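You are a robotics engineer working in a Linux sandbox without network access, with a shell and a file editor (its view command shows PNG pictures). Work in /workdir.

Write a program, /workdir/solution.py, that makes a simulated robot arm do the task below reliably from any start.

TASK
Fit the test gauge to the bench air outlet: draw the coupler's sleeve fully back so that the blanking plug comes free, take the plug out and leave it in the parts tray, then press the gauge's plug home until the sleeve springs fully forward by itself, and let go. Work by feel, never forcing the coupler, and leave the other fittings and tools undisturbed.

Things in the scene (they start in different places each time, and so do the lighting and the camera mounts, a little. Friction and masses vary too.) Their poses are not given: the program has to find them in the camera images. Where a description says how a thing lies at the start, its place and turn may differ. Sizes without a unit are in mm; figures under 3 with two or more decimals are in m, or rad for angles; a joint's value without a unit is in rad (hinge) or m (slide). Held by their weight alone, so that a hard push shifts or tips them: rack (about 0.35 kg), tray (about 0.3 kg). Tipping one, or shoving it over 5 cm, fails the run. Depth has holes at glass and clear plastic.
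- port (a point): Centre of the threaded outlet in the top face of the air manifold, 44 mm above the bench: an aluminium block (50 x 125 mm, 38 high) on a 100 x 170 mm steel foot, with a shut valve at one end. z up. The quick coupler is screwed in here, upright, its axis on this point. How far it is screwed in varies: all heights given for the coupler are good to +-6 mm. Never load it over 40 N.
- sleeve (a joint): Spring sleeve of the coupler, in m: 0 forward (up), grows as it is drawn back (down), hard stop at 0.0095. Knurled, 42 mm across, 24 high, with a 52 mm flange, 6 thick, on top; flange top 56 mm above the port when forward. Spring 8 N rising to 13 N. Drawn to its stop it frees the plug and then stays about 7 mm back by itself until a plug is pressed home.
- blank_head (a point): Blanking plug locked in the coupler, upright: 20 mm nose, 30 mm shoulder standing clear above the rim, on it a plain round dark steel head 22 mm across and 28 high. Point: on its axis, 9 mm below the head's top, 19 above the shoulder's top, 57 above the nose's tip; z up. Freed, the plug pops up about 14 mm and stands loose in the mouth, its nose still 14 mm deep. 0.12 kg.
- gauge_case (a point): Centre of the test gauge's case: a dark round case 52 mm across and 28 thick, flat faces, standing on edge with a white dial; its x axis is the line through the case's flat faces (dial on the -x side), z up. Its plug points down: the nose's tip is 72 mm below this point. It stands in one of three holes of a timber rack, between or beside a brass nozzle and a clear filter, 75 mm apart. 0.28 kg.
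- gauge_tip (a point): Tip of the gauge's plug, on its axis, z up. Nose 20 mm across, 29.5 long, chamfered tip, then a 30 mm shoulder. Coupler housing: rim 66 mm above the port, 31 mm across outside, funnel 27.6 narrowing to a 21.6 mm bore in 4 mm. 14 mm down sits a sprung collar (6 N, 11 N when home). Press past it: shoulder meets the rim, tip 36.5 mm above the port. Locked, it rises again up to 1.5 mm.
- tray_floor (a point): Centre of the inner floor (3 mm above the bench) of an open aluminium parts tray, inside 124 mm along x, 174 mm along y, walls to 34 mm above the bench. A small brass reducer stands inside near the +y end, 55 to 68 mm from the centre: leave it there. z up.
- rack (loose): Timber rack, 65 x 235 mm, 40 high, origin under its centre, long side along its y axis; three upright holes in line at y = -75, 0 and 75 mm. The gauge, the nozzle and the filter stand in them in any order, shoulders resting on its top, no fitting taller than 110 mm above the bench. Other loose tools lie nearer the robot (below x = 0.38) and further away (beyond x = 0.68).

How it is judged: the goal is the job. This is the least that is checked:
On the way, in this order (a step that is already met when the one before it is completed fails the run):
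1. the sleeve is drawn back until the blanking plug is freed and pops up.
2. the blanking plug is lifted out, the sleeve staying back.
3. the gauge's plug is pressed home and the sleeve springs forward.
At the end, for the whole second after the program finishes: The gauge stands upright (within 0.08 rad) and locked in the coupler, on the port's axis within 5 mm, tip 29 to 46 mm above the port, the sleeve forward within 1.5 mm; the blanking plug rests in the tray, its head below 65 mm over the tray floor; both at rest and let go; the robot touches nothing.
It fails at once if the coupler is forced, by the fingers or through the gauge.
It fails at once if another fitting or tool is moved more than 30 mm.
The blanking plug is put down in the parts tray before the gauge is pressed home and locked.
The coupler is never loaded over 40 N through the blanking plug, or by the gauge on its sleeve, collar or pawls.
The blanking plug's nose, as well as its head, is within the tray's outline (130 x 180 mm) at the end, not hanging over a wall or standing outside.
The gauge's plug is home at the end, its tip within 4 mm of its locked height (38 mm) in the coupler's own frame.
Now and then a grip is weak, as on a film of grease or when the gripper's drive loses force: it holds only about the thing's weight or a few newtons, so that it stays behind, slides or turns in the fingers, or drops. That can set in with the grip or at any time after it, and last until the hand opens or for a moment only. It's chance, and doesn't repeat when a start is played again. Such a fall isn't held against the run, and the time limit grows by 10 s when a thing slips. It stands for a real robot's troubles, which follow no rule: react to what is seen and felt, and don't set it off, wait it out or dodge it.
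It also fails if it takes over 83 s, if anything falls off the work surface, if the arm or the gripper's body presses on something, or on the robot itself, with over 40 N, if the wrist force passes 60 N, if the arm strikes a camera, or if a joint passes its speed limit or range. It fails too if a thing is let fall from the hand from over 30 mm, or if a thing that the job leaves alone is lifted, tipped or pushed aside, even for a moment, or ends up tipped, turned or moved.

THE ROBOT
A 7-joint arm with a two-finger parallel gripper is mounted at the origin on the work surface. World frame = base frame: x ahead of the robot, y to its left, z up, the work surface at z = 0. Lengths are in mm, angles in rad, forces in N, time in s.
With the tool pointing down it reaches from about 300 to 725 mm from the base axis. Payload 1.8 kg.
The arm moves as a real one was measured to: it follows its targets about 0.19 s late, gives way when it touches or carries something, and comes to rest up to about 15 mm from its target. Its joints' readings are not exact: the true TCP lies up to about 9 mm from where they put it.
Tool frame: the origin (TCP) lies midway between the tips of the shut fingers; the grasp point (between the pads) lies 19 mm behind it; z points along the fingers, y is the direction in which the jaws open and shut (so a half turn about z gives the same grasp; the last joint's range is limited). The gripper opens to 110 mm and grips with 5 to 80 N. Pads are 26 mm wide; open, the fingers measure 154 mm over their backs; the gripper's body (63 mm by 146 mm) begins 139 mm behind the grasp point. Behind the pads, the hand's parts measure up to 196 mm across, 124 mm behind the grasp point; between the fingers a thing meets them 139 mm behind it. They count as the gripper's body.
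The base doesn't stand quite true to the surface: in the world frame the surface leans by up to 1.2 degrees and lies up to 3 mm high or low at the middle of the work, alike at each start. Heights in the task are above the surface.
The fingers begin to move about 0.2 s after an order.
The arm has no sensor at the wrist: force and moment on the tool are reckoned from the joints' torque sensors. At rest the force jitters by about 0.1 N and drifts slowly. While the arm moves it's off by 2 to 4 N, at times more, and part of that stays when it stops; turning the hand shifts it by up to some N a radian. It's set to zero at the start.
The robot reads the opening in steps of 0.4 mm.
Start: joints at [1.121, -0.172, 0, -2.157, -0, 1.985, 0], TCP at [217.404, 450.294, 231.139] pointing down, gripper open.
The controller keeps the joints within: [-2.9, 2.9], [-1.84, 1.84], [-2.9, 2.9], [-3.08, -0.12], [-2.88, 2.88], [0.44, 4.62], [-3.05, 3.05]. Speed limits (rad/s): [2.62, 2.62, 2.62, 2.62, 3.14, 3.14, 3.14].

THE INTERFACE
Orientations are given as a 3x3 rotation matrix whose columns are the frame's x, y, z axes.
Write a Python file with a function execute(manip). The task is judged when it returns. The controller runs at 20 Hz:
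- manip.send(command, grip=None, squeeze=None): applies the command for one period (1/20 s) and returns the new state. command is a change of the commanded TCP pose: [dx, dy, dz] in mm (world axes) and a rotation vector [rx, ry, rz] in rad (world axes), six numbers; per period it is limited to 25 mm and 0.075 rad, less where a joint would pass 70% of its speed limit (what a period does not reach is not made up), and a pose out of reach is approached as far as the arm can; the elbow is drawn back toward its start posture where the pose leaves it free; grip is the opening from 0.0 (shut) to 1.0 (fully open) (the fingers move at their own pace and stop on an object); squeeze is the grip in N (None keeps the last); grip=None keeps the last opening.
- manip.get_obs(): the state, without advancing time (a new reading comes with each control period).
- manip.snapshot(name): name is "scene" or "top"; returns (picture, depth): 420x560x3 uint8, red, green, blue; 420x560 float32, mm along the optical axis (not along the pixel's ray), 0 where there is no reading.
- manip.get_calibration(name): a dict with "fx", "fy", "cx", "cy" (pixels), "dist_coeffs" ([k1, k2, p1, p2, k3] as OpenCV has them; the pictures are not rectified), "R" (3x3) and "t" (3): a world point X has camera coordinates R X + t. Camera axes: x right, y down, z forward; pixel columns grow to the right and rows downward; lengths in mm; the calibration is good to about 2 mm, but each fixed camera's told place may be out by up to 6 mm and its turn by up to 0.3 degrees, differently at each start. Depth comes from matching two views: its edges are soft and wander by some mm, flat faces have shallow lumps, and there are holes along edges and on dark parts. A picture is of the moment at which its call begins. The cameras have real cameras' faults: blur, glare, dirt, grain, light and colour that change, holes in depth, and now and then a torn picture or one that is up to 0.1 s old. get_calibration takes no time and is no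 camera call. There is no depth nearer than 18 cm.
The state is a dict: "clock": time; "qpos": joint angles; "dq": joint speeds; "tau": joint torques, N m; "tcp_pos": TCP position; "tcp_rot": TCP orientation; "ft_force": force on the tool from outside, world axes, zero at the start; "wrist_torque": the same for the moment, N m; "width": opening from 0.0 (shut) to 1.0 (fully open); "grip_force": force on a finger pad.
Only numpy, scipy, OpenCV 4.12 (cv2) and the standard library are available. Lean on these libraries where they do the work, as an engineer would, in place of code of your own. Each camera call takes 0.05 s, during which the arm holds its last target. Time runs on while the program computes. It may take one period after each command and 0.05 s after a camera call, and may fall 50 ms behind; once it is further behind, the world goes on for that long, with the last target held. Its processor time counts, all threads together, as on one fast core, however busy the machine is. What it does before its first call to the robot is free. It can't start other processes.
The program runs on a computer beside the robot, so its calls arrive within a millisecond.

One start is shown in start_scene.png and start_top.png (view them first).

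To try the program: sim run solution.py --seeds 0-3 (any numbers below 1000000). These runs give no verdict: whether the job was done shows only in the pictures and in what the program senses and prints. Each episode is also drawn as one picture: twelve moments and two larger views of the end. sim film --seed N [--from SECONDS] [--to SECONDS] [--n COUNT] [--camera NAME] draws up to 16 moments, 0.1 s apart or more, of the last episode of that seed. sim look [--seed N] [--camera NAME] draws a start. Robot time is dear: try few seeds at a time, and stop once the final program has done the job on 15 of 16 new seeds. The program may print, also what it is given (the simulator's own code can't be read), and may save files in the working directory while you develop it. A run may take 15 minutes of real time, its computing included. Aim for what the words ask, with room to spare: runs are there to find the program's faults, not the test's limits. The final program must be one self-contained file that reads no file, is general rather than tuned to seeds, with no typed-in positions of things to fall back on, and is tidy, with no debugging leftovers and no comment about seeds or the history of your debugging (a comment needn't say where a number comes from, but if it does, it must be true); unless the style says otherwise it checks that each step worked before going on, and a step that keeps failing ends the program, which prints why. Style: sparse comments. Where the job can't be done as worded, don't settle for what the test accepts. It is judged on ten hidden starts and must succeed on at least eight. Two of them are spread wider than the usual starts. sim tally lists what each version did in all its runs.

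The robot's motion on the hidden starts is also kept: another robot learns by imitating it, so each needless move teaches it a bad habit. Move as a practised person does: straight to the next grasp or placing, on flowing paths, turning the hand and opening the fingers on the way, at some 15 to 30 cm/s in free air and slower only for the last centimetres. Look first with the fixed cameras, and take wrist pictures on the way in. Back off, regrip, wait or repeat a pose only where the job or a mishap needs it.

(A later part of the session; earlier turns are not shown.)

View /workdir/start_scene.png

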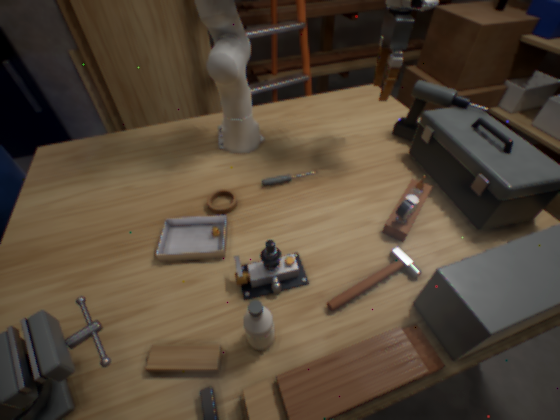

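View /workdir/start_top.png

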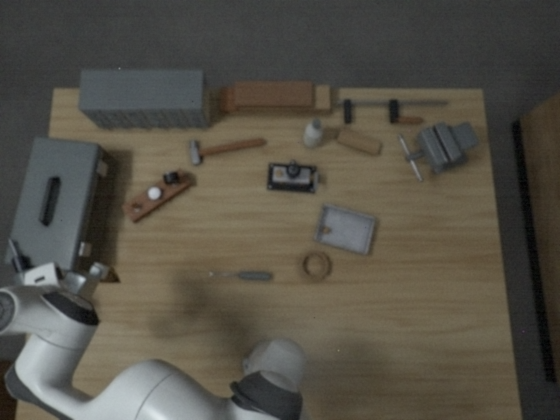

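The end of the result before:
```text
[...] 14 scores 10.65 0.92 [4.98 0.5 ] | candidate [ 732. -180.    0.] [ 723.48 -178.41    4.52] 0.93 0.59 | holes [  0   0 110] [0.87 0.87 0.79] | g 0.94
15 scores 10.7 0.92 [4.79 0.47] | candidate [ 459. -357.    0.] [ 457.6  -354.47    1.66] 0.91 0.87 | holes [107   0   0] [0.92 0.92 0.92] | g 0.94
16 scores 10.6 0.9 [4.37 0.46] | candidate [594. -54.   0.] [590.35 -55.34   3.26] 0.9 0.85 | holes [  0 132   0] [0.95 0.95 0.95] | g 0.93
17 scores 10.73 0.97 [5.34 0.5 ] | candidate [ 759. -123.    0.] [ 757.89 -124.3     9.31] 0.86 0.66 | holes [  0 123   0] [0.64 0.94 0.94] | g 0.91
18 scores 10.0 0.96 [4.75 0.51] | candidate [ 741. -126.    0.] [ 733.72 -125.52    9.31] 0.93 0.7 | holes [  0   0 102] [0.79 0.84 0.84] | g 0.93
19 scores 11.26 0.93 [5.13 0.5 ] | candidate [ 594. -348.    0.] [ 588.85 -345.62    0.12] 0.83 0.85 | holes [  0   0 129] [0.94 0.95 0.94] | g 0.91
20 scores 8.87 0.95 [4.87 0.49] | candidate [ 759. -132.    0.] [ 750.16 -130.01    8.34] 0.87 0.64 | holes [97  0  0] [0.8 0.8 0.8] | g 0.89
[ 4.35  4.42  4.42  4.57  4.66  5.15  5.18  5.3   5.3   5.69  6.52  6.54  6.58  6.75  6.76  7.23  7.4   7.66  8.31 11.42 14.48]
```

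```bash
cd /workdir && cat p_see.py
```

```bash
cd /workdir && cat p_arm.py p_dev.py run.sh t8.py
```

```bash
cd /workdir && cat p_job.py
```

```text
"""Fit the test gauge to the bench air outlet.

Positions are in mm in the bench frame as the scene camera sees it. The hand is found in
the same camera on the way in to each grasp; the last millimetres are done by feel.
"""
import cv2
import numpy as np
from scipy import ndimage
from scipy.spatial.transform import Rotation

cv2.setNumThreads(1)

DEV = False  #DEV
DT = 0.05
UP = np.array([0.0, 0.0, 1.0])
PIVOT = np.array([520.0, 0.0, 0.0])
BLUR = 1.15  # softness of the depth pictures (in disparity), px
CELL, MAP_ORIGIN, MAP_SHAPE = 3.0, np.array([150.0, -690.0]), (250, 460)

FLANGE_Z, RIM_Z, SLEEVE_TRAVEL = 100.0, 110.0, 9.5
PLUG_TIP_Z, PLUG_LENGTH, PLUG_POP = 82.0, 66.0, 14.0
GAUGE_DROP, NOSE = 72.0, 29.5
RACK_Z, TRAY_FLOOR_Z = 40.0, 3.0


class Failure(Exception):
    """The job cannot go on."""


class Mishap(Exception):
    """The step is to be tried again."""


def rot(vector):
    return Rotation.from_rotvec(vector).as_matrix()


def rotvec(matrix):
    return Rotation.from_matrix(matrix).as_rotvec()


def turn(yaw):
    return rot(yaw * UP)


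def at(point, z):
    return np.array([point[0], point[1], z])


def norm(v):
    return float(np.linalg.norm(v))


def finish(steps):
    """Run a generator to its end and return its result."""
    while True:
        try:
            next(steps)
        except StopIteration as stop:
            return stop.value


# ---------------------------------------------------------------- shapes
# A shape maps an eye point and rays (3 x n) in its own frame to the depth of each hit.

def hull(normals, offsets):
    normals, offsets = np.array(normals, np.float32), np.array(offsets, np.float32)

    def hit(eye, rays):
        slope = normals @ rays + np.float32(1e-9)
        t = (offsets - normals @ eye)[:, None] / slope
        enter = np.where(slope < 0, t, -np.inf).max(0)
        return np.where(enter < np.where(slope > 0, t, np.inf).min(0), enter, np.inf)
    return hit


def box(low, high):
    return hull(np.r_[np.eye(3), -np.eye(3)], np.r_[high, np.negative(low)])


def cylinder(radius, low, high, axis=2):
    i, j = [k for k in range(3) if k != axis]

    def hit(eye, rays):
        a = rays[i] ** 2 + rays[j] ** 2 + 1e-9
        mid = -(eye[i] * rays[i] + eye[j] * rays[j]) / a
        gap = radius ** 2 - (eye[i] + mid * rays[i]) ** 2 - (eye[j] + mid * rays[j]) ** 2
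        half = np.sqrt(np.maximum(gap, 0) / a)
        t0, t1 = ((end - eye[axis]) / (rays[axis] + 1e-9) for end in (low, high))
        enter = np.maximum(mid - half, np.minimum(t0, t1))
        return np.where((gap > 0) & (enter < np.minimum(mid + half, np.maximum(t0, t1))), enter, np.inf)
    return hit


def hand_shape(opening):
    shapes, h = [box([-25, -73, -230], [25, 73, -160.5])], opening / 2
    for s in (1, -1):
        shapes.append(hull(
            [[0, -s, 0], [0, 0, 1], [0, 0, -1], [1, 0, 0.014], [-1, 0, 0.014], [0, s, 0.57], [0, s, 0.38], [0, s, 0]],
            [-h, -1, 123.5, 11, 11, h + 2, h + 6.5, h + 38.5]))
        low, high = sorted([s * (h + 11.5), s * (h + 42)])
        shapes.append(box([-14.5, low, -147.5], [14.5, high, -119]))
    return shapes


# Origins: the coupler's on the bench, the plug's at its tip, the gauge's in the case's centre.
COUPLER = [cylinder(15.5, 40, RIM_Z), cylinder(21, 72, FLANGE_Z), cylinder(26, 94, FLANGE_Z)]
PLUG = [cylinder(10, 0, NOSE), cylinder(15, NOSE, 38), cylinder(11, 38, PLUG_LENGTH)]
GAUGE = [cylinder(26, -14, 14, axis=0), cylinder(8, -36, -20), cylinder(15, NOSE - GAUGE_DROP, -34),
         cylinder(10, -GAUGE_DROP, NOSE - GAUGE_DROP)]
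RACK = [box([-32.5, -117.5, 0], [32.5, 117.5, RACK_Z])]
MANIFOLD = [box([-25, -62.5, 0], [25, 62.5, 44])]


# ---------------------------------------------------------------- cameras

def merge(frames):
    """Median depth, NaN where most frames have a hole."""
    d = np.sort(frames, axis=0)
    holes = (d <= 0).sum(0)
    mid = np.minimum((holes + len(d)) // 2, len(d) - 1)
    return np.where(holes <= len(d) // 2, np.take_along_axis(d, mid[None], 0)[0], np.nan)


def fill(image, missing):
    return image[tuple(ndimage.distance_transform_edt(missing, return_distances=False, return_indices=True))]


class Camera:
    """A fixed camera, levelled so that the bench it sees is z = 0."""

    def __init__(self, manip, name):
        self.manip, self.name = manip, name
        c = manip.get_calibration(name)
        self.K = np.array([[c["fx"], 0, c["cx"]], [0, c["fy"], c["cy"]], [0, 0, 1]])
        self.dist, R = np.array(c["dist_coeffs"], float), np.array(c["R"])
        self.first = self.depth(5)
        rows, cols = self.first.shape
        uv = np.dstack(np.meshgrid(np.arange(cols), np.arange(rows))).astype(np.float32)
        rays = cv2.undistortPoints(uv.reshape(-1, 1, 2), self.K, self.dist).reshape(rows, cols, 2)
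        rays, eye = np.dstack([rays, np.ones((rows, cols))]) @ R, -np.array(c["t"]) @ R

        p = (eye - PIVOT + rays[::3, ::3] * self.first[::3, ::3, None]).reshape(-1, 3)
        p = p[(abs(p[:, 0] + 70) < 300) & (abs(p[:, 1]) < 450) & (abs(p[:, 2]) < 40)]
        A, keep = np.c_[p[:, :2], np.ones(len(p))], np.ones(len(p), bool)
        for tolerance in (15, 8, 5, 4, 4):
            plane = np.linalg.lstsq(A[keep], p[keep, 2], rcond=None)[0]
            keep = abs(p[:, 2] - A @ plane) < tolerance
        self.lean = np.array([-plane[1], plane[0], 0])
        level = rot(self.lean)
        # The bench's height error is put down half to the depth's scale, half to the camera's place.
        self.eye = level @ (eye - PIVOT) + PIVOT - UP * plane[2] / 2
        self.rays = (rays @ level.T * self.eye[2] / (self.eye[2] - plane[2] / 2)).astype(np.float32)
        self.R = R @ level.T
        self.backdrop = fill(self.first, np.isnan(self.first))

    def frame(self):
        return self.manip.snapshot(self.name)[1]

    def depth(self, count=3):
        return merge([self.frame() for _ in range(count)])

    def points(self, depth):
        return (self.eye.astype(np.float32) + self.rays * depth[..., None]).reshape(-1, 3)

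    def fit(self, depth, parts, guess, steps, ends, radius, bare=False, unexplained=None):
        """Generator: fit parts(params) -> [(shapes, position, rotation)] to the depth picture around
        the line between two ends. Behind the parts is the bare bench, or what was there at the start.
        Returns the parameters and the agreement (0 to 1) over the first part and the unexplained pixels."""
        local = (np.array(ends) - self.eye) @ self.R.T
        uv = cv2.projectPoints(local, np.zeros(3), np.zeros(3), self.K, self.dist)[0].reshape(-1, 2)
        reach = radius * self.K[0, 0] / local[:, 2].mean()
        u0, v0 = np.maximum(uv.min(0) - reach, 0).astype(int)
        u1, v1 = np.minimum(uv.max(0) + reach, depth.shape[::-1]).astype(int)
        if min(u1 - u0, v1 - v0) < 8:
            return np.array(guess, float), 0.0
        window, size = np.s_[v0:v1, u0:u1], (u1 - u0, v1 - v0)
        area = np.zeros(size[::-1], np.uint8)
        cv2.line(area, *[tuple(int(k) for k in p - [u0, v0]) for p in uv], 1, int(2 * reach))
        fine = (2 * size[0], 2 * size[1])
        used = cv2.resize(cv2.dilate(area, np.ones((5, 5))), fine, interpolation=cv2.INTER_NEAREST) > 0
        rays = np.ascontiguousarray(cv2.resize(self.rays[window], fine)[used].T)
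        behind = -self.eye[2] / self.rays[window][..., 2] if bare else np.fmax(self.backdrop[window], depth[window])
        behind = cv2.resize(behind.astype(np.float32), fine)
        seen = (depth[window] > 0) & (area > 0)
        measured = np.nan_to_num(depth[window])

        def render(params, count=None):
            nearest = behind[used]
            for shapes, position, R in parts(params)[:count]:
                eye, turned = ((self.eye - position) @ R).astype(np.float32), R.T.astype(np.float32) @ rays
                for shape in shapes:
                    nearest = np.minimum(nearest, shape(eye, turned))
            image = behind.copy()
            image[used] = nearest
            return 1 / cv2.resize(1 / image, size, interpolation=cv2.INTER_AREA)

        def blur(image, sigma):
            return cv2.GaussianBlur(image, (0, 0), sigma) if sigma else image

        params, steps = np.array(guess, float), np.array(steps, float)
        for sigma in (4, 3, 2, 0, 0, 0):
            sharp = render(params)
            model = 1 / blur(1 / sharp, BLUR)
            share = blur(seen.astype(np.float32), sigma) + 1e-3
            error = blur((measured - model) * seen, sigma) / share
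            soft = blur(model, sigma)
            spread = np.sqrt(9 + 0.3 * sum(g ** 2 for g in np.gradient(soft))) * (1 + sigma)
            weight = (1 / spread / np.sqrt(1 + (error / spread) ** 2 / 2))[seen]
            columns = []
            for step in np.diag(steps):
                change = 1 / blur(1 / render(params + step), BLUR) - model
                columns.append((blur(change * seen, sigma) / share)[seen] * weight)
            A = np.array(columns).T
            move = np.linalg.solve(A.T @ A + 0.05 * np.eye(len(steps)), A.T @ (error[seen] * weight))
            params += steps * np.clip(move, -6, 6)
            yield
        alone = render(params, 1)
        own = seen & (alone < cv2.resize(behind, size) - 5) & (alone < sharp + 1)
        if unexplained is not None:
            own |= seen & unexplained[window]
        self.debug = (np.where(seen, measured, np.nan), model, error / spread * seen)  #DEV
        return params, float((1 / (1 + (error / spread)[own] ** 2 / 4)).sum() / max(own.sum(), 30))


# ---------------------------------------------------------------- finding things

def height_map(points):
    index = np.rint((points[:, :2] - MAP_ORIGIN) / CELL)
    inside = ((index >= 0) & (index < MAP_SHAPE)).all(1)
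    heights = np.full(MAP_SHAPE, -999, np.float32)
    np.maximum.at(heights, tuple(index[inside].astype(int).T), points[inside, 2])
    return fill(heights, heights < -900)


def match(image, pattern, yaws):
    """Best place, yaw and score of pattern(|x|, |y|) -> [(region, weight)] in a map."""
    n = 46
    grid = np.dstack(np.meshgrid(*[np.arange(-n, n + 1) * CELL] * 2, indexing="ij"))
    found = []
    for yaw in yaws:
        x, y = abs(grid @ turn(yaw)[:2, :2]).transpose(2, 0, 1)
        kernel = sum(region * (weight / region.sum()) for region, weight in pattern(x, y))
        scores = cv2.matchTemplate(image.astype(np.float32), kernel.astype(np.float32), cv2.TM_CCORR)
        _, score, _, (j, i) = cv2.minMaxLoc(scores)
        found.append((at(MAP_ORIGIN + CELL * np.array([i + n, j + n]), 0), yaw, score))
    return max(found, key=lambda f: f[2])


def tray_pattern(x, y):
    d = np.maximum(x - 63.5, y - 88.5)
    return [(abs(d) < 4, 1), (d < -12, -0.6), ((d > 10) & (d < 20), -0.6)]


def rack_pattern(x, y):
    d = np.maximum(x - 32.5, y - 117.5)
    return [((d < 0) & (y < 70), 0.5), ((d < 0) & (y >= 70), 0.5), ((d > 4) & (d < 16), -1)]


def manifold_pattern(x, y):
    d = np.maximum(x - 25, y - 62.5)
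    return [(d < 0, 1), ((x > 32) & (x < 44) & (y < 70), -1)]


def coupler_pattern(x, y):
    r = np.hypot(x, y)
    return [(r < 9, 0.5), ((r > 14) & (r < 23), 0.5), ((r > 33) & (r < 45), -1)]


def map_distance(point):
    i, j = np.indices(MAP_SHAPE)
    return np.hypot(MAP_ORIGIN[0] + CELL * i - point[0], MAP_ORIGIN[1] + CELL * j - point[1])


class Bench:
    """Where things are: found in the top camera, then measured in the scene camera."""

    def __init__(self, manip):
        self.top, self.scene = top, scene = Camera(manip, "top"), Camera(manip, "scene")
        points = top.points(top.first)
        heights = height_map(points)
        yaws = np.radians(np.arange(-90, 90, 6))

        tray, self.tray_yaw, tray_score = match(heights.clip(0, 20), tray_pattern, yaws)
        rack, self.rack_yaw, rack_score = match((heights > 25) & (heights < 125), rack_pattern, yaws)
        LOG('scores', tray_score, rack_score, [match(np.where(map_distance(c) < 100, 0, im), p, yaws)[2] for c, im, p in ((tray, heights.clip(0, 20), tray_pattern), (rack, (heights > 25) & (heights < 125), rack_pattern))] if DEV else '')
        if tray_score < 4 or rack_score < 0.6:
            raise Failure("the tray or the rack is not in view")

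        # Other things are as tall and slim as the coupler: go on to the next until the shape agrees.
        raised, tall = (heights > 30) & (heights < 175), heights.clip(0, 150) * (heights < 175)
        for _ in range(5):
            coupler = match(tall, coupler_pattern, [0])[0]
            block, block_yaw, block_score = match(raised & (map_distance(coupler) < 120), manifold_pattern, yaws[::2])
            self.block_R = turn(block_yaw)
            self.block_along = self.block_R[:, 1] * ((block - coupler) @ self.block_R[:, 1])
            from_top, agreement = self.fit_coupler(top, coupler)
            LOG('candidate', coupler, from_top, agreement, block_score)
            if agreement > 0.75 and abs(from_top[2]) < 12 and block_score > 0.5:
                break
            tall[map_distance(coupler) < 45] = 0
        else:
            raise Failure("the coupler is not in view")
        self.coupler, agreement = self.fit_coupler(scene, from_top)
        if agreement < 0.6:
            raise Failure("the coupler does not fit its description")
        shift = at(self.coupler - from_top, 0)
        self.tray = tray + shift

        holes = [rack + turn(self.rack_yaw)[:, 1] * y for y in (-75, 0, 75)]
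        high, fits = points[(points[:, 2] > 85) & (points[:, 2] < 125)], []
        for hole in holes:
            if (np.hypot(*(high - hole).T[:2]) < 30).sum() > 25:
                self.hole_to_rack = rack - hole
                fits += [(*self.fit_racked_gauge(top, top.first, hole, self.rack_yaw + a), rack - hole)
                         for a in (-1, 0, 1)]
        LOG('holes', [int((np.hypot(*(high - hole).T[:2]) < 30).sum()) for hole in holes], [round(f[2], 2) for f in fits])
        if not fits:
            raise Failure("the gauge is not seen in the rack")
        centre, yaw, _, self.hole_to_rack = max(fits, key=lambda fit: fit[2])
        self.gauge, scene_yaw, agreement = self.fit_racked_gauge(scene, scene.first, centre + shift, yaw)
        self.gauge_yaw = (yaw + scene_yaw) / 2
        LOG('gauge', centre, yaw, self.gauge, scene_yaw, agreement, 'coupler', self.coupler, 'tray', self.tray)
        if agreement < 0.6:
            raise Failure("the gauge is not seen in the rack")

        heights[map_distance(coupler) < 35] = RIM_Z + 6
        for hole in holes:
            heights[map_distance(hole) < 25] = 110
        self.heights = ndimage.maximum_filter(heights, 29)

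    def height_at(self, points):
        """The top of whatever stands within some 40 mm."""
        index = np.rint((points[:, :2] - MAP_ORIGIN) / CELL).astype(int).clip(0, np.array(MAP_SHAPE) - 1)
        return self.heights[tuple(index.T)]

    def outlet(self, base):
        return [(COUPLER, base, np.eye(3)), (MANIFOLD, at(base + self.block_along, 0), self.block_R)]

    def fit_coupler(self, camera, guess):
        def parts(p):
            return [(COUPLER, p, np.eye(3)), (PLUG, p + UP * PLUG_TIP_Z, np.eye(3)), self.outlet(p)[1]]
        return finish(camera.fit(camera.first, parts, guess, [1.5] * 3, [at(guess, 100), at(guess, 135)], 40, True))

    def fit_racked_gauge(self, camera, depth, guess, yaw):
        z = RACK_Z + GAUGE_DROP - NOSE

        def parts(p):
            return [(GAUGE, at(p, z), turn(p[2])), (RACK, at(p, 0) + self.hole_to_rack, turn(self.rack_yaw))]
        found, agreement = finish(camera.fit(depth, parts, np.r_[guess[:2], yaw], [1.5, 1.5, 0.08],
                                             [at(guess, 75), at(guess, 90)], 45, True))
        return at(found, z), found[2], agreement

    def find_in_coupler(self, depth, shape, origin_z, yaw, hand):
        """The origin and yaw of a fitting that stands in the coupler with its origin near origin_z, or None."""
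        guess = self.coupler + UP * origin_z

        def parts(p):
            return [(shape, p[:3], turn(p[3])), hand] + self.outlet(self.coupler)
        found, agreement = finish(self.scene.fit(depth, parts, np.r_[guess, yaw], [1.5, 1.5, 1.5, 0.08],
                                                 [at(guess, 125), at(guess, 165)], 45, True))
        LOG('in coupler?', found - np.r_[guess, yaw], agreement)
        if agreement > 0.7 and norm((found[:3] - guess)[:2]) < 14 and abs(found[2] - guess[2]) < 16:
            return found[:3], found[3]
        return None

    def find_fallen(self, depth, shape, middle, poses):
        """The origin and rotation of a shape that lies where nothing lay at the start, or None.
        middle is a point amid the shape, poses are the ways it can lie."""
        camera, best = self.scene, (0.78, None)
        points = camera.points(depth).reshape(*depth.shape, 3)
        near_arm = ndimage.maximum_filter(np.nan_to_num(points[..., 2]) > 135, 7)
        on_coupler = np.linalg.norm((points - self.coupler)[..., :2], axis=-1) < 35
        new = (camera.backdrop - depth > 8) & (points[..., 2] > 4) & ~near_arm & ~on_coupler
        blobs, _ = ndimage.label(ndimage.binary_opening(new, np.ones((3, 3))))
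        sizes = np.bincount(blobs.ravel())[1:]
        for blob in np.argsort(-sizes)[:4]:
            if sizes[blob] < 15:
                break
            seen = np.median(points[blobs == blob + 1], axis=0)
            guess = seen + limited(seen - camera.eye, 8)
            for start in (turn(yaw) @ pose for pose in poses for yaw in np.arange(6) * np.pi / 3):
                def parts(p):
                    return [(shape, p[:3] - rot(p[3:]) @ start @ middle, rot(p[3:]) @ start)]
                found, agreement = finish(camera.fit(depth, parts, np.r_[guess, 0, 0, 0], [1.5] * 3 + [0.07] * 3,
                                                     [guess, guess], 65, unexplained=blobs == blob + 1))
                LOG('  fallen?', sizes[blob], found, agreement)  #DEV2
                if agreement > best[0] and norm((found[:3] - self.coupler)[:2]) > 35:
                    best = agreement, parts(found)[0][1:]
        LOG('fallen', best[0], best[1] and (best[1][0], best[1][1][:, 2], best[1][1][:, 0]))
        return best[1]
```

```text

# ---------------------------------------------------------------- the arm

LAG = 0.22
KP, KI, KD = 0.55, 3.5, 0.04
# The arm behaves like a spring at the flange plus one at each joint, against the joints' friction.
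WRIST_TO_TCP, FLANGE_TO_TCP = 348.3, 241.3
FLANGE_STIFFNESS = np.array([0.35] * 3 + [1e4] * 3)  # N/mm, N mm/rad
JOINT_STIFFNESS = np.array([32, 24, 40, 20, 28, 20, 8]) * 1e3  # N mm/rad
FRICTION = np.array([300, 850, 300, 500, 580, 560, 240.0])  # N mm
TWIST = 0.033  # the hand's turn about its axis beyond what the joints read, rad
LINKS = [(0, 333, 0), (0, 0, -1), (0, 316, 1), (82.5, 0, 1), (-82.5, 384, -1), (0, 0, 1), (88, 0, 1)]
JOINT_LIMITS = np.array([[-2.9, -1.84, -2.9, -3.08, -2.88, 0.44, -3.05], [2.9, 1.84, 2.9, -0.12, 2.88, 4.62, 3.05]])


def kinematics(q):
    """TCP position, rotation and Jacobian."""
    R, origin, axes, origins = np.eye(3), np.zeros(3), [], []
    for (a, d, twist), angle in zip(LINKS, q):
        origin = origin + a * R[:, 0]
        R = R @ rot([twist * np.pi / 2, 0, 0]) @ turn(angle)
        origin = origin + d * R[:, 2]
        axes.append(R[:, 2])
        origins.append(origin)
    tcp = origin + WRIST_TO_TCP * R[:, 2]
    return tcp, R, np.c_[np.cross(axes, tcp - np.array(origins)), axes].T


def damped_inverse(J):
    return J.T @ np.linalg.inv(J @ J.T + np.diag([100] * 3 + [1e-3] * 3))


def reach(q, place, R):
    """The joints after a straight move to a pose, and their least margin to a limit on the way."""
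    start, start_R, _ = kinematics(q)
    spin, margin = rotvec(R @ start_R.T), np.inf
    for u in np.minimum(np.arange(1, 21) / 16, 1):
        tcp, now, J = kinematics(q)
        error = np.r_[start + u * (place - start) - tcp, rotvec(rot(u * spin) @ start_R @ now.T)]
        q = q + limited(damped_inverse(J) @ error, 0.5)
        margin = min(margin, (q - JOINT_LIMITS[0]).min(), (JOINT_LIMITS[1] - q).min(), -0.6 - q[3])
    return q, margin if norm(error[:3]) < 3 else -1.0


def pointing_down(jaw_yaw):
    return turn(jaw_yaw) @ np.array([[0, 1, 0], [1, 0, 0], [0, 0, -1.0]])


def line(a, b):
    return np.linspace(a, b, max(int(norm(b - a)), 2))


def arc(a, b, height):
    """Leaves a upward and comes down on b."""
    t = np.linspace(0, 1, 400)[:, None]
    across = t ** 3 * (10 - 15 * t + 6 * t * t)
    return at(a, 0) + across * at(b - a, 0) + UP * ((1 - t) ** 3 * a[2] + 3 * t * (1 - t) * height + t ** 3 * b[2])


def limited(v, size):
    return v * min(1.0, size / max(norm(v), 1e-9))


class Arm:
    """Servo on the measured pose, with a lateral give for work in contact."""

    def __init__(self, manip, lean):
        self.manip, self.level = manip, rot(lean)
        # What must be added to the joints' idea of the TCP; offset glides toward seen_offset.
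        self.offset, self.seen_offset = np.zeros(3), np.zeros(3)
        self.loads, self.zero, self.raws = [], np.zeros(3), []
        self.read(manip.get_obs())
        self.goal, self.goal_R = self.pos, self.R
        self.sent, self.sent_R = self.pos, self.R
        self.trim, self.lead, self.error = np.zeros(6), np.zeros(6), np.zeros(6)
        self.drift, self.velocity = np.zeros(3), np.zeros(3)
        self.past = [(self.clock, self.pos, self.R)]
        self.opening = self.opening_goal = 110.0
        self.finger_speed, self.squeeze = 150.0, 20.0
        self.task = None  # a generator that is advanced once a period
        self.held_width = None

    def read(self, obs):
        self.obs, self.clock, self.width = obs, obs["clock"], 110 * obs["width"]
        self.raw = self.level @ (obs["tcp_pos"] - PIVOT) + PIVOT
        self.raws = self.raws[-1:] + [self.raw]
        self.pos, self.R = self.raw + self.offset, self.level @ obs["tcp_rot"] @ turn(-TWIST)
        load = np.array(obs["ft_force"], float)
        if self.R[2, 2] < -0.98:
            # With the hand upright, the moment about the wrist is the steadier measure of side load.
            load[:2] = np.array([-obs["wrist_torque"][1], obs["wrist_torque"][0]]) * 1000 / WRIST_TO_TCP
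        self.loads = self.loads[-5:] + [load]
        self.force = load - self.zero

    def tare(self):
        self.zero = np.mean(self.loads, axis=0)
        self.force = self.loads[-1] - self.zero

    def fingers(self, opening, speed=150.0):
        if opening > self.width:
            self.opening = max(self.opening, self.width - 2)
        self.opening_goal, self.finger_speed = opening, speed

    def spring_lead(self, velocity, press):
        """How far the target must lead for the joints to slide at this velocity,
        and for a downward press not to push sideways."""
        J, dq = kinematics(self.obs["qpos"])[2], self.obs["dq"]
        inverse = damped_inverse(J)
        rates = inverse @ velocity + 2 * (dq - inverse @ J @ dq)  # the elbow drifts by itself
        flange = np.r_[J[:3] + np.cross(FLANGE_TO_TCP * self.R[:, 2], J[3:].T).T, J[3:]]
        compliance = J @ np.linalg.inv(flange.T * FLANGE_STIFFNESS @ flange + np.diag(JOINT_STIFFNESS))
        return compliance @ (0.88 * FRICTION * np.tanh(rates / 0.02)) - press * compliance @ J[2] * [1, 1, 0, 1, 1, 1]

    def step(self, goal=None, R=None, give=False, pushing=False):
        """One control period. give: yield to side loads; pushing: the height is not servoed."""
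        if self.task and next(self.task, True):
            self.task = None
        self.goal = self.goal if goal is None else goal
        self.goal_R = self.goal_R if R is None else R
        self.offset = self.offset + limited(self.seen_offset - self.offset, 1.5)
        side = at(self.force, 0) * give
        side = limited(side - limited(side, 0.9), 4)
        if side.any():
            slip = 0.5 * at(self.raw - self.past[-1][1], 0)
            self.drift = self.drift + slip
            self.trim[:3] += 4 * side * DT - slip
            self.past = [(t, p + slip, r) for t, p, r in self.past]
        target = self.goal + self.drift - self.offset

        k = np.interp(self.clock - LAG, [p[0] for p in self.past], range(len(self.past)))
        (_, p0, R0), (_, p1, R1) = self.past[int(k)], self.past[min(int(k) + 1, len(self.past) - 1)]
        due, due_R = p0 + (k % 1) * (p1 - p0), rot((k % 1) * rotvec(R1 @ R0.T)) @ R0
        error = np.r_[limited(due - self.raw, 12), 0.6 * limited(rotvec(due_R @ self.R.T), 0.03)]
        if pushing:
            error[2:] = self.error[2:] = 0
        self.trim = np.clip(self.trim + KI * DT * error, *np.outer([-1, 1], [50] * 3 + [0.1] * 3))

        _, last, last_R = self.past[-1]
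        velocity = np.r_[target - last, rotvec(self.goal_R @ last_R.T)] / DT
        press = np.clip(0.45 * (self.raw[2] - target[2] - 0.15 * velocity[2]), 0, max(self.force[2], 0)) * pushing
        lead = self.spring_lead(velocity + 6 * error + np.r_[2 * side, 0, 0, 0], 0.8 * press)
        lead[:3] += 0.003 * limited((velocity[:3] - self.velocity) / DT, 600)
        self.lead += 0.33 * (lead - self.lead)
        self.velocity = velocity[:3]

        extra = self.trim + self.lead + KP * error + KD * (error - self.error) / DT
        self.error = error
        move = limited(target + extra[:3] - self.sent, 24)
        spin = limited(rotvec(rot(extra[3:]) @ self.goal_R @ self.sent_R.T), 0.07)
        self.sent, self.sent_R = self.sent + move, rot(spin) @ self.sent_R
        self.opening += np.clip(self.opening_goal - self.opening, -self.finger_speed * DT, self.finger_speed * DT)
        self.read(self.manip.send(np.r_[move @ self.level, spin @ self.level],
                                  grip=self.opening / 110, squeeze=self.squeeze))
        self.past = self.past[-8:] + [(self.clock, target, self.goal_R)]
        if self.held_width and self.width < self.held_width - 9:
            self.held_width = None
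            raise Mishap("it slipped out of the fingers")

    def rest(self, seconds, **mode):
        for _ in range(round(seconds / DT)):
            self.step(**mode)

    def stay(self):
        """Take the present place as the goal, without a jump in the command."""
        self.trim[:3] += self.goal + self.drift - self.pos
        self.goal, self.drift = self.pos, np.zeros(3)
        self.past = [(self.clock, self.raw, self.goal_R)]

    def relabel(self, offset):
        """Change the offset without moving."""
        self.goal, self.pos = self.goal + offset - self.offset, self.raw + offset
        self.offset = self.seen_offset = offset

    def miss(self):
        return self.goal + self.drift - self.raw - self.seen_offset

    def settle(self, tolerance, seconds):
        for _ in range(round(seconds / DT)):
            if norm(self.miss()) < tolerance:
                break
            self.step()

    def look(self, task):
        self.task = task
        while self.task:
            self.step()

    def follow(self, legs, R=None, turn_leg=0, end_speed=0.0):
        """Generator of (leg, goal, rotation) along legs = [(points, speed)]. The hand turns during one leg."""
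        points = np.vstack([p for p, _ in legs])
        leg = np.concatenate([np.full(len(p), i) for i, (p, _) in enumerate(legs)])
        keep = np.r_[True, np.linalg.norm(np.diff(points, axis=0), axis=1) > 1e-3]
        points, leg = points[keep], leg[keep]
        if len(points) < 3:
            return
        ds = np.linalg.norm(np.diff(points, axis=0), axis=1)
        s = np.r_[0, np.cumsum(ds)]
        start_R = self.goal_R
        spin = np.zeros(3) if R is None else rotvec(R @ start_R.T)
        if R is not None and max(R[2, 2], start_R[2, 2]) < -0.99:
            # The last joint must turn the way that stays within its range.
            azimuth = np.arctan2(points[[0, -1], 1], points[[0, -1], 0])
            if abs(self.obs["qpos"][6] + azimuth[1] - azimuth[0] - spin[2]) > np.pi and norm(spin) > 1:
                spin = spin * (1 - 2 * np.pi / norm(spin))
        s0, s1 = s[leg == turn_leg][[0, -1]] if (leg == turn_leg).any() else (0, s[-1])
        v = np.array([speed for _, speed in legs], float)[leg]
        v[leg == turn_leg] = np.minimum(v[leg == turn_leg], max(s1 - s0, 5) * 0.75 / max(norm(spin), 1e-6))
        bend = np.linalg.norm(np.diff(np.diff(points, axis=0) / ds[:, None], axis=0), axis=1) / ds[1:]
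        v[1:-1] = np.minimum(v[1:-1], np.sqrt(600 / (bend + 1e-9)).clip(40))
        v[0], v[-1] = np.clip(self.velocity @ (points[1] - points[0]) / ds[0], 0, v[0]), end_speed
        for i in range(1, len(v)):
            v[i] = min(v[i], np.sqrt(v[i - 1] ** 2 + 2 * 550 * ds[i - 1]))
        for i in range(len(v) - 2, -1, -1):
            v[i] = min(v[i], np.sqrt(v[i + 1] ** 2 + 2 * 450 * ds[i]))
        t = np.r_[0, np.cumsum(2 * ds / (v[1:] + v[:-1] + 1e-6))]
        now = np.arange(-10, t[-1] / DT + 11) * DT
        along = np.interp(now, t, s)
        u = np.clip((along - s0) / max(s1 - s0, 1e-6), 0, 1)
        plan = np.column_stack([np.interp(along, s, axis) for axis in points.T] + [u * u * (3 - 2 * u), along])
        for end, time, tangent in ((0, now.clip(max=0), points[1] - points[0]), (-1, (now - t[-1]).clip(0), points[-1] - points[-2])):
            plan += np.outer(v[end] * time, np.r_[tangent / ds[end], 0, 1])
        plan = ndimage.gaussian_filter1d(plan, 0.14 / DT, axis=0, mode="nearest")
        first, last = np.searchsorted(plan[:, 4], [max(0.15, v[0] * DT / 2), s[-1] - max(0.15, v[-1] * DT / 2)])
        for row in plan[first:last]:
            yield leg[np.searchsorted(s, row[4])], row[:3], rot(spin * row[3]) @ start_R
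        yield leg[-1], points[-1], rot(spin) @ start_R

    def go(self, place, speed, R=None, **mode):
        for _, goal, rotation in self.follow([(line(self.goal, place), speed)], R):
            self.step(goal, rotation, **mode)

    def halt(self):
        self.task = None
        while norm(self.velocity) > 40:
            self.step(self.goal + limited(self.velocity, norm(self.velocity) - 40) * DT)

    def recoil(self):
        """Draw the target back to where the hand is."""
        self.task, self.goal, self.drift = None, self.pos + limited(self.force, 4), np.zeros(3)
        self.past = [(self.clock, self.goal - self.offset, self.goal_R)]
        self.rest(0.3)

    def push(self, speed):
        self.step(self.goal - UP * speed * DT, give=True, pushing=True)

    def ease(self):
        """Take the load off a contact."""
        for _ in range(40):
            depth = self.pos[2] - self.goal[2]
            if depth < 2 or self.force[2] < 1:
                break
            self.push(-np.clip(9 * depth, 30, 120))
        self.stay()


import pickle, traceback
np.set_printoptions(precision=2, suppress=True, linewidth=160)
_G = {}
def LOG(*a):
    print('%.2f' % _G['m'].get_obs()['clock'], *[round(float(x), 2) if isinstance(x, (float, np.floating)) else x for x in a])
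_execute, _step, _fit = execute, Arm.step, Camera.fit
def _s(self, *a, **k):
    _step(self, *a, **k)
    _G['L'].append(dict(self.obs, goal=self.goal + self.drift, pos=self.pos, sent=self.sent + self.offset, sR=self.sent_R, raw=self.raw, sraw=self.sent, force=self.force, R=self.R, gR=self.goal_R, opening=self.opening))
Arm.step = _s
class _M:
    def __init__(s, m): s.m = m
    def __getattr__(s, n): return getattr(s.m, n)
    def snapshot(s, n):
        o = s.m.get_obs(); r = s.m.snapshot(n); _G['S'].append((n, o, r)); return r
def execute(m):
    _G.update(m=m, L=[], S=[])
    try: _execute(_M(m))
    except Exception: print(traceback.format_exc())
    cal = {n: m.get_calibration(n) for n in ('top', 'scene')}
    k = "%05d" % (abs(cal['top']["t"][0] * 1e4) % 1e5)
    pickle.dump(dict(L=_G['L'], S=_G['S'], cal=cal), open(f'/workdir/data/k{k}.pkl', 'wb'))
    print('KEY', k)
cd /workdir; cat p_see.py p_arm.py p_job.py $2 p_dev.py > dev.py; sim run dev.py --seeds $1 > log.txt; cat log.txt >> alllog.txt; grep -v KEY log.txt
python3 - <<'P'
import re,os
t=open('/workdir/log.txt').read()
for b in re.split(r'(?m)^(?=seed \d+:)',t):
    m=re.match(r'seed (\d+):.*?KEY (\d+)',b,re.S)
    if m: os.replace(f'/workdir/data/k{m[2]}.pkl',f'/workdir/data/r{m[1]}.pkl')
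P
from t5 import *
import p_see,glob,re
p_see.DEV=True
def lg(*a):
    if a[0]!='gauge': print(a[0],*[np.round(x,2) for x in a[1:]],end=' | ')
    else: print('g %.2f'%a[5])
p_see.LOG=lg
for s in range(21):
    print(s,end=' ')
    if s<12: Bench(fake(s))
    else: rec(s)
mx=[]
for f in glob.glob('data/r*.pkl'):
    L=pickle.load(open(f,'rb'))['L']; P=np.array([o['pos'] for o in L]); v=np.linalg.norm(np.diff(P,axis=0),axis=1)*20
    mx.append(max(np.linalg.norm(o['force']) for o,x in zip(L[1:],v) if x>120))
print(np.sort(mx))
```

```text

# ---------------------------------------------------------------- the job

CRUISE = 280.0
PLUG_HANG = 42.0  # from the TCP down to the tip of the held plug
GAUGE_BITE = 12.0  # from the case's centre down to the TCP
COLLAR_DEPTH = 14.0
LYING = rot([np.pi / 2, 0, 0])
LYING_FLAT = rot([0, np.pi / 2, 0])


def yaw_of(vector):
    return np.arctan2(vector[1], vector[0])


def righted(R, axis):
    """R after the least turn that brings axis (in R's frame) upright."""
    return Rotation.align_vectors([UP], [R @ axis])[0].as_matrix() @ R


class Job:
    def __init__(self, manip):
        self.bench = bench = Bench(manip)
        self.arm = Arm(manip, (bench.top.lean + bench.scene.lean) / 2)
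        self.coupler = bench.coupler
        # With the jaws along the camera's line of sight, the camera sees what they cannot feel.
        self.coupler_yaw = yaw_of(bench.scene.eye - self.coupler)
        self.coupler_offset = np.zeros(3)
        self.grip = None  # size, squeeze and place of the last grasp
        self.held_centre = self.held_R = self.fitting_R = None  # the gauge in the hand, the hand at the coupler
        self.sighted = self.askew = False

    # ------------------------------------------------------------ moving

    def hand_pose(self, place, yaw, slack):
        """Hand rotation with the jaws along yaw (within slack), by the least turn the last joint allows."""
        options = []
        for candidate in yaw + np.pi * np.arange(-3, 4):
            joint = yaw_of(place) - candidate - np.pi / 2
            excess = joint - np.clip(joint, -2.8, 2.8)
            if abs(excess) <= slack:
                options.append((abs(joint - self.arm.obs["qpos"][6]), candidate + excess))
        return pointing_down(min(options)[1])

    def route(self, start, above, hang):
        """The lowest arc over the things on the bench."""
        rise = min(25, norm(at(above - start, 0)) / 4)
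        for height in max(start[2], above[2]) + rise + np.arange(0, 100, 10):
            path = arc(start, above, height)
            open_air = path[(np.hypot(*(path - start).T[:2]) > 50) & (np.hypot(*(path - above).T[:2]) > 50)]
            if np.all(open_air[:, 2] - hang > np.minimum(self.bench.height_at(open_air), 170) + 25):
                break
        return path

    def travel(self, place, R, drop, speed, clear_z=0, snug=0, hang=0, end_speed=0, path=None, look=None):
        """Generator of the leg number: slowly out of a hole (0), up to clear_z (1), across (2), and
        straight down the last `drop` mm to the place (3). The look starts with the last leg."""
        arm, self.sighted = self.arm, False
        out = arm.goal + snug * UP
        clear, above = at(out, max(clear_z, out[2])), place + drop * UP
        legs = [(line(arm.goal, out), 65), (line(out, clear), 180),
                (self.route(clear, above, hang) if path is None else path, CRUISE), (line(above, place), speed)]
        for leg, goal, rotation in arm.follow(legs, R, 2, end_speed):
            if leg == 2:
                arm.drift = 0.85 * arm.drift
            arm.step(goal, rotation, give=leg == 0)
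            steady = norm((arm.raw - arm.raws[0])[:2]) < 24 * DT
            if look and leg == 3 and arm.pos[2] < above[2] - (0 if steady else 14):
                arm.task, look = look, None
            yield leg
            if min(norm(load - arm.zero) for load in arm.loads[-2:]) > 15:
                arm.recoil()
                raise Mishap("the hand met something on its way")
        arm.look(look or arm.task)

    def carry(self, place, R, drop, speed, snug, **how):
        """As travel, from the last grasp. A grip that weakens while the thing is in its hole is taken anew."""
        arm, (size, squeeze, start) = self.arm, self.grip
        for _ in range(4):
            for leg in self.travel(place, R, drop, speed, snug=snug, **how):
                if arm.obs["grip_force"] < 0.5 * squeeze:
                    arm.squeeze = 80
                    if leg == 0 and arm.pos[2] - start[2] < snug - 14:
                        break
                yield leg
            else:
                return
            print("The grip is weak: taking it anew.")
            arm.held_width = None
            arm.halt()
            arm.go(start, 80, give=True)
            self.release(size + 12)
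            self.grasp(size, squeeze)
        raise Failure("the grip stays weak")

    def lower(self, floor_z):
        """Come down slowly. True if something is felt above floor_z."""
        arm = self.arm
        resting = 0
        while resting < 2:
            if arm.goal[2] < floor_z:
                return False
            arm.step(arm.goal - UP * 22 * DT)
            resting = resting + 1 if arm.force[2] > 2.5 and arm.raws[0][2] - arm.raw[2] < 0.5 else 0
        arm.ease()
        return True

    def grasp(self, size, squeeze):
        arm = self.arm
        arm.tare()
        arm.squeeze = squeeze
        arm.fingers(0, 70)
        firm = 0
        for _ in range(60):
            touching = arm.obs["grip_force"] > 1
            arm.step(give=True, pushing=touching)
            firm += arm.obs["grip_force"] > 0.7 * squeeze or arm.opening == 0
            if firm >= 5 and (norm(arm.force[:2]) < 1.5 or firm >= 14) and (touching or arm.width < 2):
                break
        arm.fingers(0, 1000)
        arm.stay()
        LOG('grasp', arm.width, arm.obs['grip_force'], arm.pos, arm.force)
        if abs(arm.width - size) > 10:
            self.release(size + 30)
            raise Mishap("the fingers did not close on it")
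        arm.held_width, self.grip = arm.width, (size, squeeze, arm.goal)

    def release(self, opening):
        arm = self.arm
        arm.held_width, shut = None, arm.width
        arm.fingers(opening, 100)
        for _ in range(20):
            arm.step(pushing=True)
            if arm.width > min(shut + 10, opening - 2):
                break
        arm.stay()

    def pick(self, place, R, size, squeeze, on_bench=False):
        arm = self.arm
        arm.fingers(size + 30)
        for _ in self.travel(place + UP * 12 * on_bench, R, 85, 85, clear_z=min(arm.goal[2] + 35, 150),
                             end_speed=22 * on_bench, look=self.sight_hand()):
            if self.sighted and norm(arm.miss()[:2]) < 3:
                arm.fingers(size + 20, 40)
        if on_bench:
            arm.tare()
            if self.lower(place[2]):
                arm.go(arm.goal + 2 * UP, 30)
        arm.settle(2.5, 0.8)
        LOG('at pick', arm.pos - place)
        self.grasp(size, squeeze)

    # ------------------------------------------------------------ looking

    def shot(self):
        """A scene picture and the hand as it was then; pictures run a little late."""
        arm = self.arm
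        return self.bench.scene.frame(), np.mean(arm.raws, axis=0), arm.R, hand_shape(arm.width)

    def still(self):
        """A steady scene picture and the hand in it."""
        arm = self.arm
        return self.bench.scene.depth(), (hand_shape(arm.width), arm.pos, arm.R)

    def sight_hand(self):
        """Generator: find the hand in the scene camera and correct the arm's idea of its place."""
        arm = self.arm
        for _ in range(3):
            depth, raw, R, hand = self.shot()
            found, agreement = yield from self.bench.scene.fit(
                depth, lambda p: [(hand, raw + p, R)], arm.offset, [1.5] * 3,
                [arm.pos - 20 * R[:, 2], arm.pos - 140 * R[:, 2]], 55)
            LOG('hand', found, agreement, arm.offset)
            if agreement > 0.65 and norm(found) < 30:
                arm.seen_offset, self.sighted = found, True
                return

    def sight_gauge(self):
        """Generator: find the gauge in the hand. A small error goes into the arm's offset."""
        arm, meant = self.arm, self.held_tip()
        centre, held_R = self.held_centre, self.held_R
        # Held by its flat faces it can turn only about the jaws' axis; by its rim, also about its own.
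        axes = np.array([[0, 1, 0], held_R[:, 0]])[:1 if abs(held_R[1, 0]) > 0.7 else 2]
        for slide, swing in ((0, 0), (14, 0), (8, 0.5), (8, -0.5)):
            depth, raw, R, hand = self.shot()

            def in_hand(p):
                return centre + [p[3], 0, p[4]], rot(p[5:] @ axes) @ held_R

            def parts(p):
                place, rotation = in_hand(p)
                return [(GAUGE, raw + p[:3] + R @ place, R @ rotation), (hand, raw + p[:3], R),
                        (COUPLER, self.coupler, np.eye(3))]
            found, agreement = yield from self.bench.scene.fit(
                depth, parts, np.r_[self.coupler_offset, 0, slide, swing, 0][:5 + len(axes)],
                [1.5] * 5 + [0.04] * len(axes), [arm.pos + R @ meant + 8 * UP, arm.pos - 110 * R[:, 2]], 48)
            LOG('held', found, agreement, (found[:3] - self.coupler_offset) @ R)
            if agreement > 0.7:
                self.held_centre, self.held_R = in_hand(found)
                moved, self.sighted = self.held_tip() - meant, True
                self.askew = norm(found[5:]) > 0.1 or norm(moved) > 11
                if not self.askew:
                    self.held_centre, self.held_R = centre + moved, held_R
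                    arm.seen_offset = at(found, self.coupler_offset[2]) + R @ moved
                return

    def search(self, find):
        """Look for a thing, if need be again with the hand out of the way."""
        arm = self.arm
        found = find(*self.still())
        if found is None:
            aside = turn(0.6 if arm.goal[1] < 100 else -0.6) @ limited(at(arm.goal, 0), 450)
            arm.go(at(arm.goal, max(arm.goal[2], 220)), 200)
            arm.go(at(aside, 260), CRUISE, self.hand_pose(aside, 0, 1.5))
            arm.rest(0.3)
            found = find(*self.still())
        if found is None:
            raise Failure("what was dropped is not to be seen")
        return found

    # ------------------------------------------------------------ sleeve and plug

    def draw_sleeve(self):
        """Press the flange down with the fingertips, one on either side of the plug."""
        arm, flange = self.arm, self.coupler + UP * FLANGE_Z
        near, drop = flange + 12 * UP, 78
        t = np.linspace(0, 1, 400)[:, None]
        corner = at(near, max(arm.goal[2], near[2] + drop + 10))
        path = (1 - t) ** 2 * arm.goal + 2 * t * (1 - t) * corner + t ** 2 * (near + drop * UP)
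        arm.fingers(62)
        for _ in self.travel(near, self.hand_pose(near, self.coupler_yaw, 0.5), drop, 70, end_speed=35,
                             path=path, look=self.sight_hand()):
            if self.sighted:
                arm.fingers(41, 60)
        if not self.sighted:
            raise Mishap("the hand is not seen above the coupler")
        arm.fingers(41, 60)
        for _ in range(20):
            if norm(arm.miss()[:2]) < 2.5 and arm.width < 50:
                break
            arm.step()
        arm.tare()
        LOG('near', arm.pos - flange, arm.width)
        touch, stalled = None, 0
        while stalled < 2 and arm.force[2] < 28:
            before = arm.pos[2]
            arm.push(35 if touch is None else 45)
            if touch is None and arm.force[2] > 4.5:
                touch = arm.pos[2]
            stalled = stalled + 1 if arm.force[2] > 19 and before - arm.pos[2] < 0.35 else 0
            if arm.pos[2] < flange[2] - SLEEVE_TRAVEL - 12 or arm.goal[2] < flange[2] - 90:
                arm.ease()
                raise Mishap("the fingertips missed the sleeve")
        stop = arm.pos[2]
        LOG('sleeve', touch - flange[2], stop - flange[2], arm.force, arm.pos - flange)
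        arm.ease()
        LOG('eased', arm.pos - flange, arm.force)
        if touch - stop < SLEEVE_TRAVEL - 3:
            raise Mishap("the sleeve did not go back to its stop")
        arm.relabel(arm.offset + UP * (flange[2] - SLEEVE_TRAVEL - 1 - stop))
        self.coupler_offset = arm.offset

    def lay_plug(self, hang, jaw_yaw, slack, snug):
        arm, bench = self.arm, self.bench
        spot = at(bench.tray - 18 * turn(bench.tray_yaw)[:, 1], TRAY_FLOOR_Z + hang)
        for leg in self.carry(spot + 13 * UP, self.hand_pose(spot, jaw_yaw, slack), 40, 100, snug,
                              clear_z=max(arm.goal[2] + 28, 70), hang=hang, end_speed=22):
            if leg < 2 and arm.force[2] < -10:
                arm.recoil()
                self.release(50)
                raise Mishap("the plug does not come out")
            if leg == 3 and arm.force[2] > 9:
                arm.recoil()
                break
        else:
            arm.tare()
        if not self.lower(spot[2] - 30):
            raise Failure("the tray's floor is not felt")
        LOG('tray', arm.pos - spot, arm.force, arm.width)
        self.release(arm.width + 37)

    def find_plug(self, depth, hand):
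        found = self.bench.find_in_coupler(depth, PLUG, PLUG_TIP_Z + PLUG_POP / 2, 0, hand)
        if found:
            return "loose" if found[0][2] > self.coupler[2] + PLUG_TIP_Z + PLUG_POP / 2 else "locked", None
        found = self.bench.find_fallen(depth, PLUG, 34 * UP, [LYING, np.eye(3)])
        return found and ("fallen", found)

    def remove_plug(self, again):
        arm, bench = self.arm, self.bench
        state, pose = self.search(self.find_plug) if again else ("locked", None)
        grip = self.coupler + UP * (PLUG_TIP_Z + PLUG_POP + PLUG_HANG)
        if state == "locked":
            self.draw_sleeve()
            arm.go(grip, 120)
            arm.settle(2.5, 0.6)
            self.grasp(20, 25)
            LOG('felt', (arm.pos - grip) @ arm.R)
        elif state == "loose":
            self.pick(grip, self.hand_pose(grip, self.coupler_yaw, 0.5), 20, 25)
            if not self.coupler_offset.any():
                self.coupler_offset = arm.offset
        if state != "fallen":
            self.lay_plug(PLUG_HANG, yaw_of(arm.R[:, 1]), 1.0, 20)
            return

        tip, axis = pose[0], pose[1][:, 2]
        ends = (np.array([tip, tip + PLUG_LENGTH * axis]) - bench.tray) @ turn(bench.tray_yaw)
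        if np.all(abs(ends[:, :2]) < [60, 85]) and ends[:, 2].min() < 25:
            return
        if abs(axis[2]) > 0.8:
            grip = at(tip + 45 * axis, min(ends[:, 2]) + PLUG_HANG)
            self.pick(grip, self.hand_pose(grip, yaw_of(arm.R[:, 1]), 1.0), 20, 25)
            self.lay_plug(PLUG_HANG, yaw_of(arm.R[:, 1]), 1.0, 20)
        else:
            grip = tip + 36 * axis - 9 * UP
            self.pick(grip, self.hand_pose(grip, yaw_of(axis) + np.pi / 2, 0.1), 27, 25, on_bench=True)
            self.lay_plug(8, bench.tray_yaw, 0.3, 0)

    # ------------------------------------------------------------ gauge

    def held_tip(self):
        return self.held_centre - GAUGE_DROP * self.held_R[:, 2]

    def mouth_pose(self):
        """The hand's pose with the gauge upright and its tip in the middle of the rim."""
        R = righted(self.fitting_R, self.held_R[:, 2])
        return self.coupler + UP * RIM_Z - R @ self.held_tip(), R

    def take_standing_gauge(self, centre, yaw):
        grip = centre - GAUGE_BITE * UP
        self.pick(grip, self.hand_pose(grip, yaw, 0.1), 26, 50)
        self.held_centre, self.held_R = np.array([0, 0, -GAUGE_BITE]), pointing_down(0).T
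        self.fitting_R = self.hand_pose(self.coupler, self.coupler_yaw, 0.5)

    def take_fallen_gauge(self, centre, gauge_R):
        """Grasp it with the hand leaning one way; it stands up as the hand comes to lean the other way."""
        arm, bench, plans = self.arm, self.bench, []
        top = gauge_R[:, 2]
        across = np.cross(UP, top) / norm(np.cross(UP, top))
        flat = abs(gauge_R[2, 0]) > 0.7
        face = UP - (UP @ top) * top if flat else across
        gauge_R = np.column_stack([face / norm(face), np.cross(top, face) / norm(face), top])

        def clear(place, R):
            body = place - np.outer([150, 200, 300], R[:, 2])
            return np.all(body[:, 2] - 45 > bench.height_at(body))

        for lean in (0.8, 0.6, 0.4):
            for side in (0, np.pi):
                R = rot(lean * across) @ pointing_down(yaw_of(across) + side)
                grip = centre + (3 if flat else 10) * R[:, 2]
                q, margin = reach(arm.obs["qpos"], grip + 85 * UP, R)
                margin = min(margin, reach(q, grip, R)[1])
                if margin < 0.1 or not clear(grip, R):
                    continue
                upright = righted(R, R.T @ top)
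                for bearing in yaw_of(self.coupler) + np.array([0, 0.6, -0.6, 1.2, -1.2]):
                    fitting_R = turn(bearing - yaw_of(upright[:, 2])) @ upright
                    place = self.coupler + UP * (RIM_Z + GAUGE_DROP)
                    if clear(place - NOSE * UP, fitting_R):
                        plans.append((min(margin, reach(q, place + 30 * UP, fitting_R)[1], 0.4), lean, grip, R, fitting_R))
            if any(plan[0] > 0.25 for plan in plans):
                break
        margin, _, grip, R, self.fitting_R = max(plans, key=lambda plan: plan[0], default=[0] * 5)
        LOG('plans', [(round(p[0], 2), p[1]) for p in plans], flat)
        if margin < 0.1:
            raise Failure("the gauge lies where the arm cannot stand it up")
        self.pick(grip, R, 50 if flat else 26, 60, on_bench=True)
        self.held_centre, self.held_R = (centre - arm.pos) @ arm.R * [1, 0, 1], R.T @ gauge_R

    def bring_gauge(self, snug):
        arm, (mouth, R) = self.arm, self.mouth_pose()
        hang, self.askew = GAUGE_DROP - GAUGE_BITE, False
        for leg in self.carry(mouth + 6 * UP, R, 55, 55, snug, clear_z=108 + hang, hang=hang, end_speed=22,
                              look=self.sight_gauge()):
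            if leg == 2:
                arm.seen_offset = self.coupler_offset
            if self.askew:
                arm.halt()
                break
        if self.askew:
            self.aim_gauge(np.zeros(2))

    def aim_gauge(self, nudge):
        """Hold the gauge above the mouth, set it upright by sight, and bring it down to the rim."""
        arm = self.arm
        arm.go(at(arm.goal, max(arm.goal[2], self.mouth_pose()[0][2] + 10)), 60, give=True)
        for _ in range(3):
            mouth, R = self.mouth_pose()
            arm.seen_offset, self.askew = self.coupler_offset, False
            arm.stay()
            arm.go(mouth + 30 * UP, 80, R)
            arm.settle(1.5, 0.8)
            arm.look(self.sight_gauge())
            if not self.askew:
                arm.go(mouth + 6 * UP + turn(self.coupler_yaw)[:, :2] @ nudge, 55)
                return
        raise Failure("the gauge keeps turning in the fingers")

    def tip_depth(self):
        arm = self.arm
        return self.coupler[2] + RIM_Z - (arm.raw + self.coupler_offset + arm.R @ self.held_tip())[2]

    def press_gauge(self):
        """Returns "locked", "blocked" (on the rim), "slipped" (in the fingers) or "sprung" (back from home)."""
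        arm = self.arm
        for _ in range(20):
            if norm(arm.miss()[:2]) < 1.5 or self.tip_depth() > 0:
                break
            arm.step()
        arm.tare()
        LOG('over rim', arm.miss(), self.tip_depth())
        outcome, stalled, slack = None, 0, 0
        aimed = arm.goal + arm.drift  #DEV
        while outcome is None:
            before = self.tip_depth()
            arm.push(22 if before < 5 else 40 if before < NOSE - 8 else 28)
            depth, force = self.tip_depth(), arm.force[2]
            stalled = stalled + 1 if force > (18 if depth > NOSE - 6 else 24) and depth - before < 0.35 else 0
            slack = slack + 1 if depth > COLLAR_DEPTH + 7 and force < 4.5 else 0
            if depth < 8 and force > 14:
                outcome = "blocked"
            elif stalled >= 2 or force > 28 or arm.pos[2] - arm.goal[2] > 75:
                outcome = "locked"
            elif slack >= 3 or depth > NOSE + 8:
                outcome = "slipped"
        LOG(outcome, depth, arm.force, ((arm.pos - aimed) @ arm.R)[:2])
        arm.ease()
        LOG('eased', self.tip_depth(), arm.force)
        return "sprung" if outcome == "locked" and depth - self.tip_depth() > 6 else outcome

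    def regrip_gauge(self):
        """With the gauge standing in the coupler."""
        arm, (size, squeeze, _) = self.arm, self.grip
        self.release(size + 8)
        arm.go(arm.goal + UP * (self.tip_depth() - COLLAR_DEPTH), 80)
        self.grasp(size, squeeze)
        self.check_seated()

    def check_seated(self):
        self.askew = False
        self.arm.look(self.sight_gauge())
        self.arm.seen_offset = self.arm.offset
        leaning = (self.arm.R @ self.held_R)[2, 2] < np.cos(0.08)
        if self.tip_depth() < (COLLAR_DEPTH + 6 if leaning else 6):
            self.aim_gauge(np.zeros(2))

    def gauge_in_coupler(self, depth, hand):
        yaw = self.coupler_yaw if self.held_R is None else yaw_of(self.mouth_pose()[1] @ self.held_R[:, 0])
        found = self.bench.find_in_coupler(depth, GAUGE, PLUG_TIP_Z + GAUGE_DROP + 7, yaw, hand)
        return found and ("home" if found[0][2] < self.coupler[2] + PLUG_TIP_Z + GAUGE_DROP + 6 else "loose", found)

    def find_gauge(self, depth, hand):
        bench = self.bench
        centre, yaw, agreement = bench.fit_racked_gauge(bench.scene, depth, bench.gauge, bench.gauge_yaw)
        LOG('in rack?', centre - bench.gauge, agreement)
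        if agreement > 0.72 and norm(centre - bench.gauge) < 14:
            return "racked", (centre, yaw)
        found = self.gauge_in_coupler(depth, hand)
        if found:
            return found
        found = bench.find_fallen(depth, GAUGE, -8 * UP, [LYING_FLAT, LYING])
        return found and ("fallen", found)

    def fit_gauge(self, again):
        arm, bench = self.arm, self.bench
        state, pose = self.search(self.find_gauge) if again else ("racked", (bench.gauge, bench.gauge_yaw))
        if state == "home":
            return
        if state == "fallen" and abs(pose[1][2, 2]) < 0.7:
            self.take_fallen_gauge(*pose)
            self.bring_gauge(0)
        elif state == "loose":
            self.take_standing_gauge(*pose)
            self.fitting_R = arm.goal_R
            self.check_seated()
        else:
            self.take_standing_gauge(pose[0], yaw_of(pose[1][:, 0]) if state == "fallen" else pose[1])
            self.bring_gauge(34)

        for nudge in ((0, 0), (0, 4), (0, -4), (4, 0), (-4, 0), None):
            outcome = self.press_gauge()
            if outcome == "locked":
                break
            if nudge is None:
                raise Failure("the gauge does not go home")
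            print(f"The gauge is not home ({outcome}): trying again.")
            if outcome == "slipped":
                self.regrip_gauge()
            elif outcome == "blocked":
                self.aim_gauge(np.array(nudge))

        self.release(arm.width + 30)
        arm.go(arm.goal + 65 * UP, 150)
        arm.rest(0.15)
        found = self.gauge_in_coupler(*self.still())
        if not found or found[0] != "home":
            raise Mishap("the gauge is not seen at its locked height")

    # ------------------------------------------------------------ the whole

    def persist(self, name, step):
        arm = self.arm
        for attempt in range(4):
            try:
                return step(attempt > 0)
            except Mishap as mishap:
                print(f"{name}: {mishap}.")
                arm.halt()
                if arm.held_width:
                    raise Failure("the way is blocked with a thing in the hand") from None
                arm.fingers(max(arm.width, 56))
                arm.go(at(arm.goal, max(arm.goal[2] + 35, self.bench.height_at(arm.goal[None])[0] + 55, 160)), 150)
                arm.rest(0.4)
                arm.tare()
        raise Failure(f"{name.lower()} keeps failing")


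def execute(manip):
    try:
        job = Job(manip)
        job.persist("Removing the plug", job.remove_plug)
        job.persist("Fitting the gauge", job.fit_gauge)
        print("The gauge is fitted and the plug is in the tray.")
    except Failure as failure:
        print(f"Stopped: {failure}.")
```

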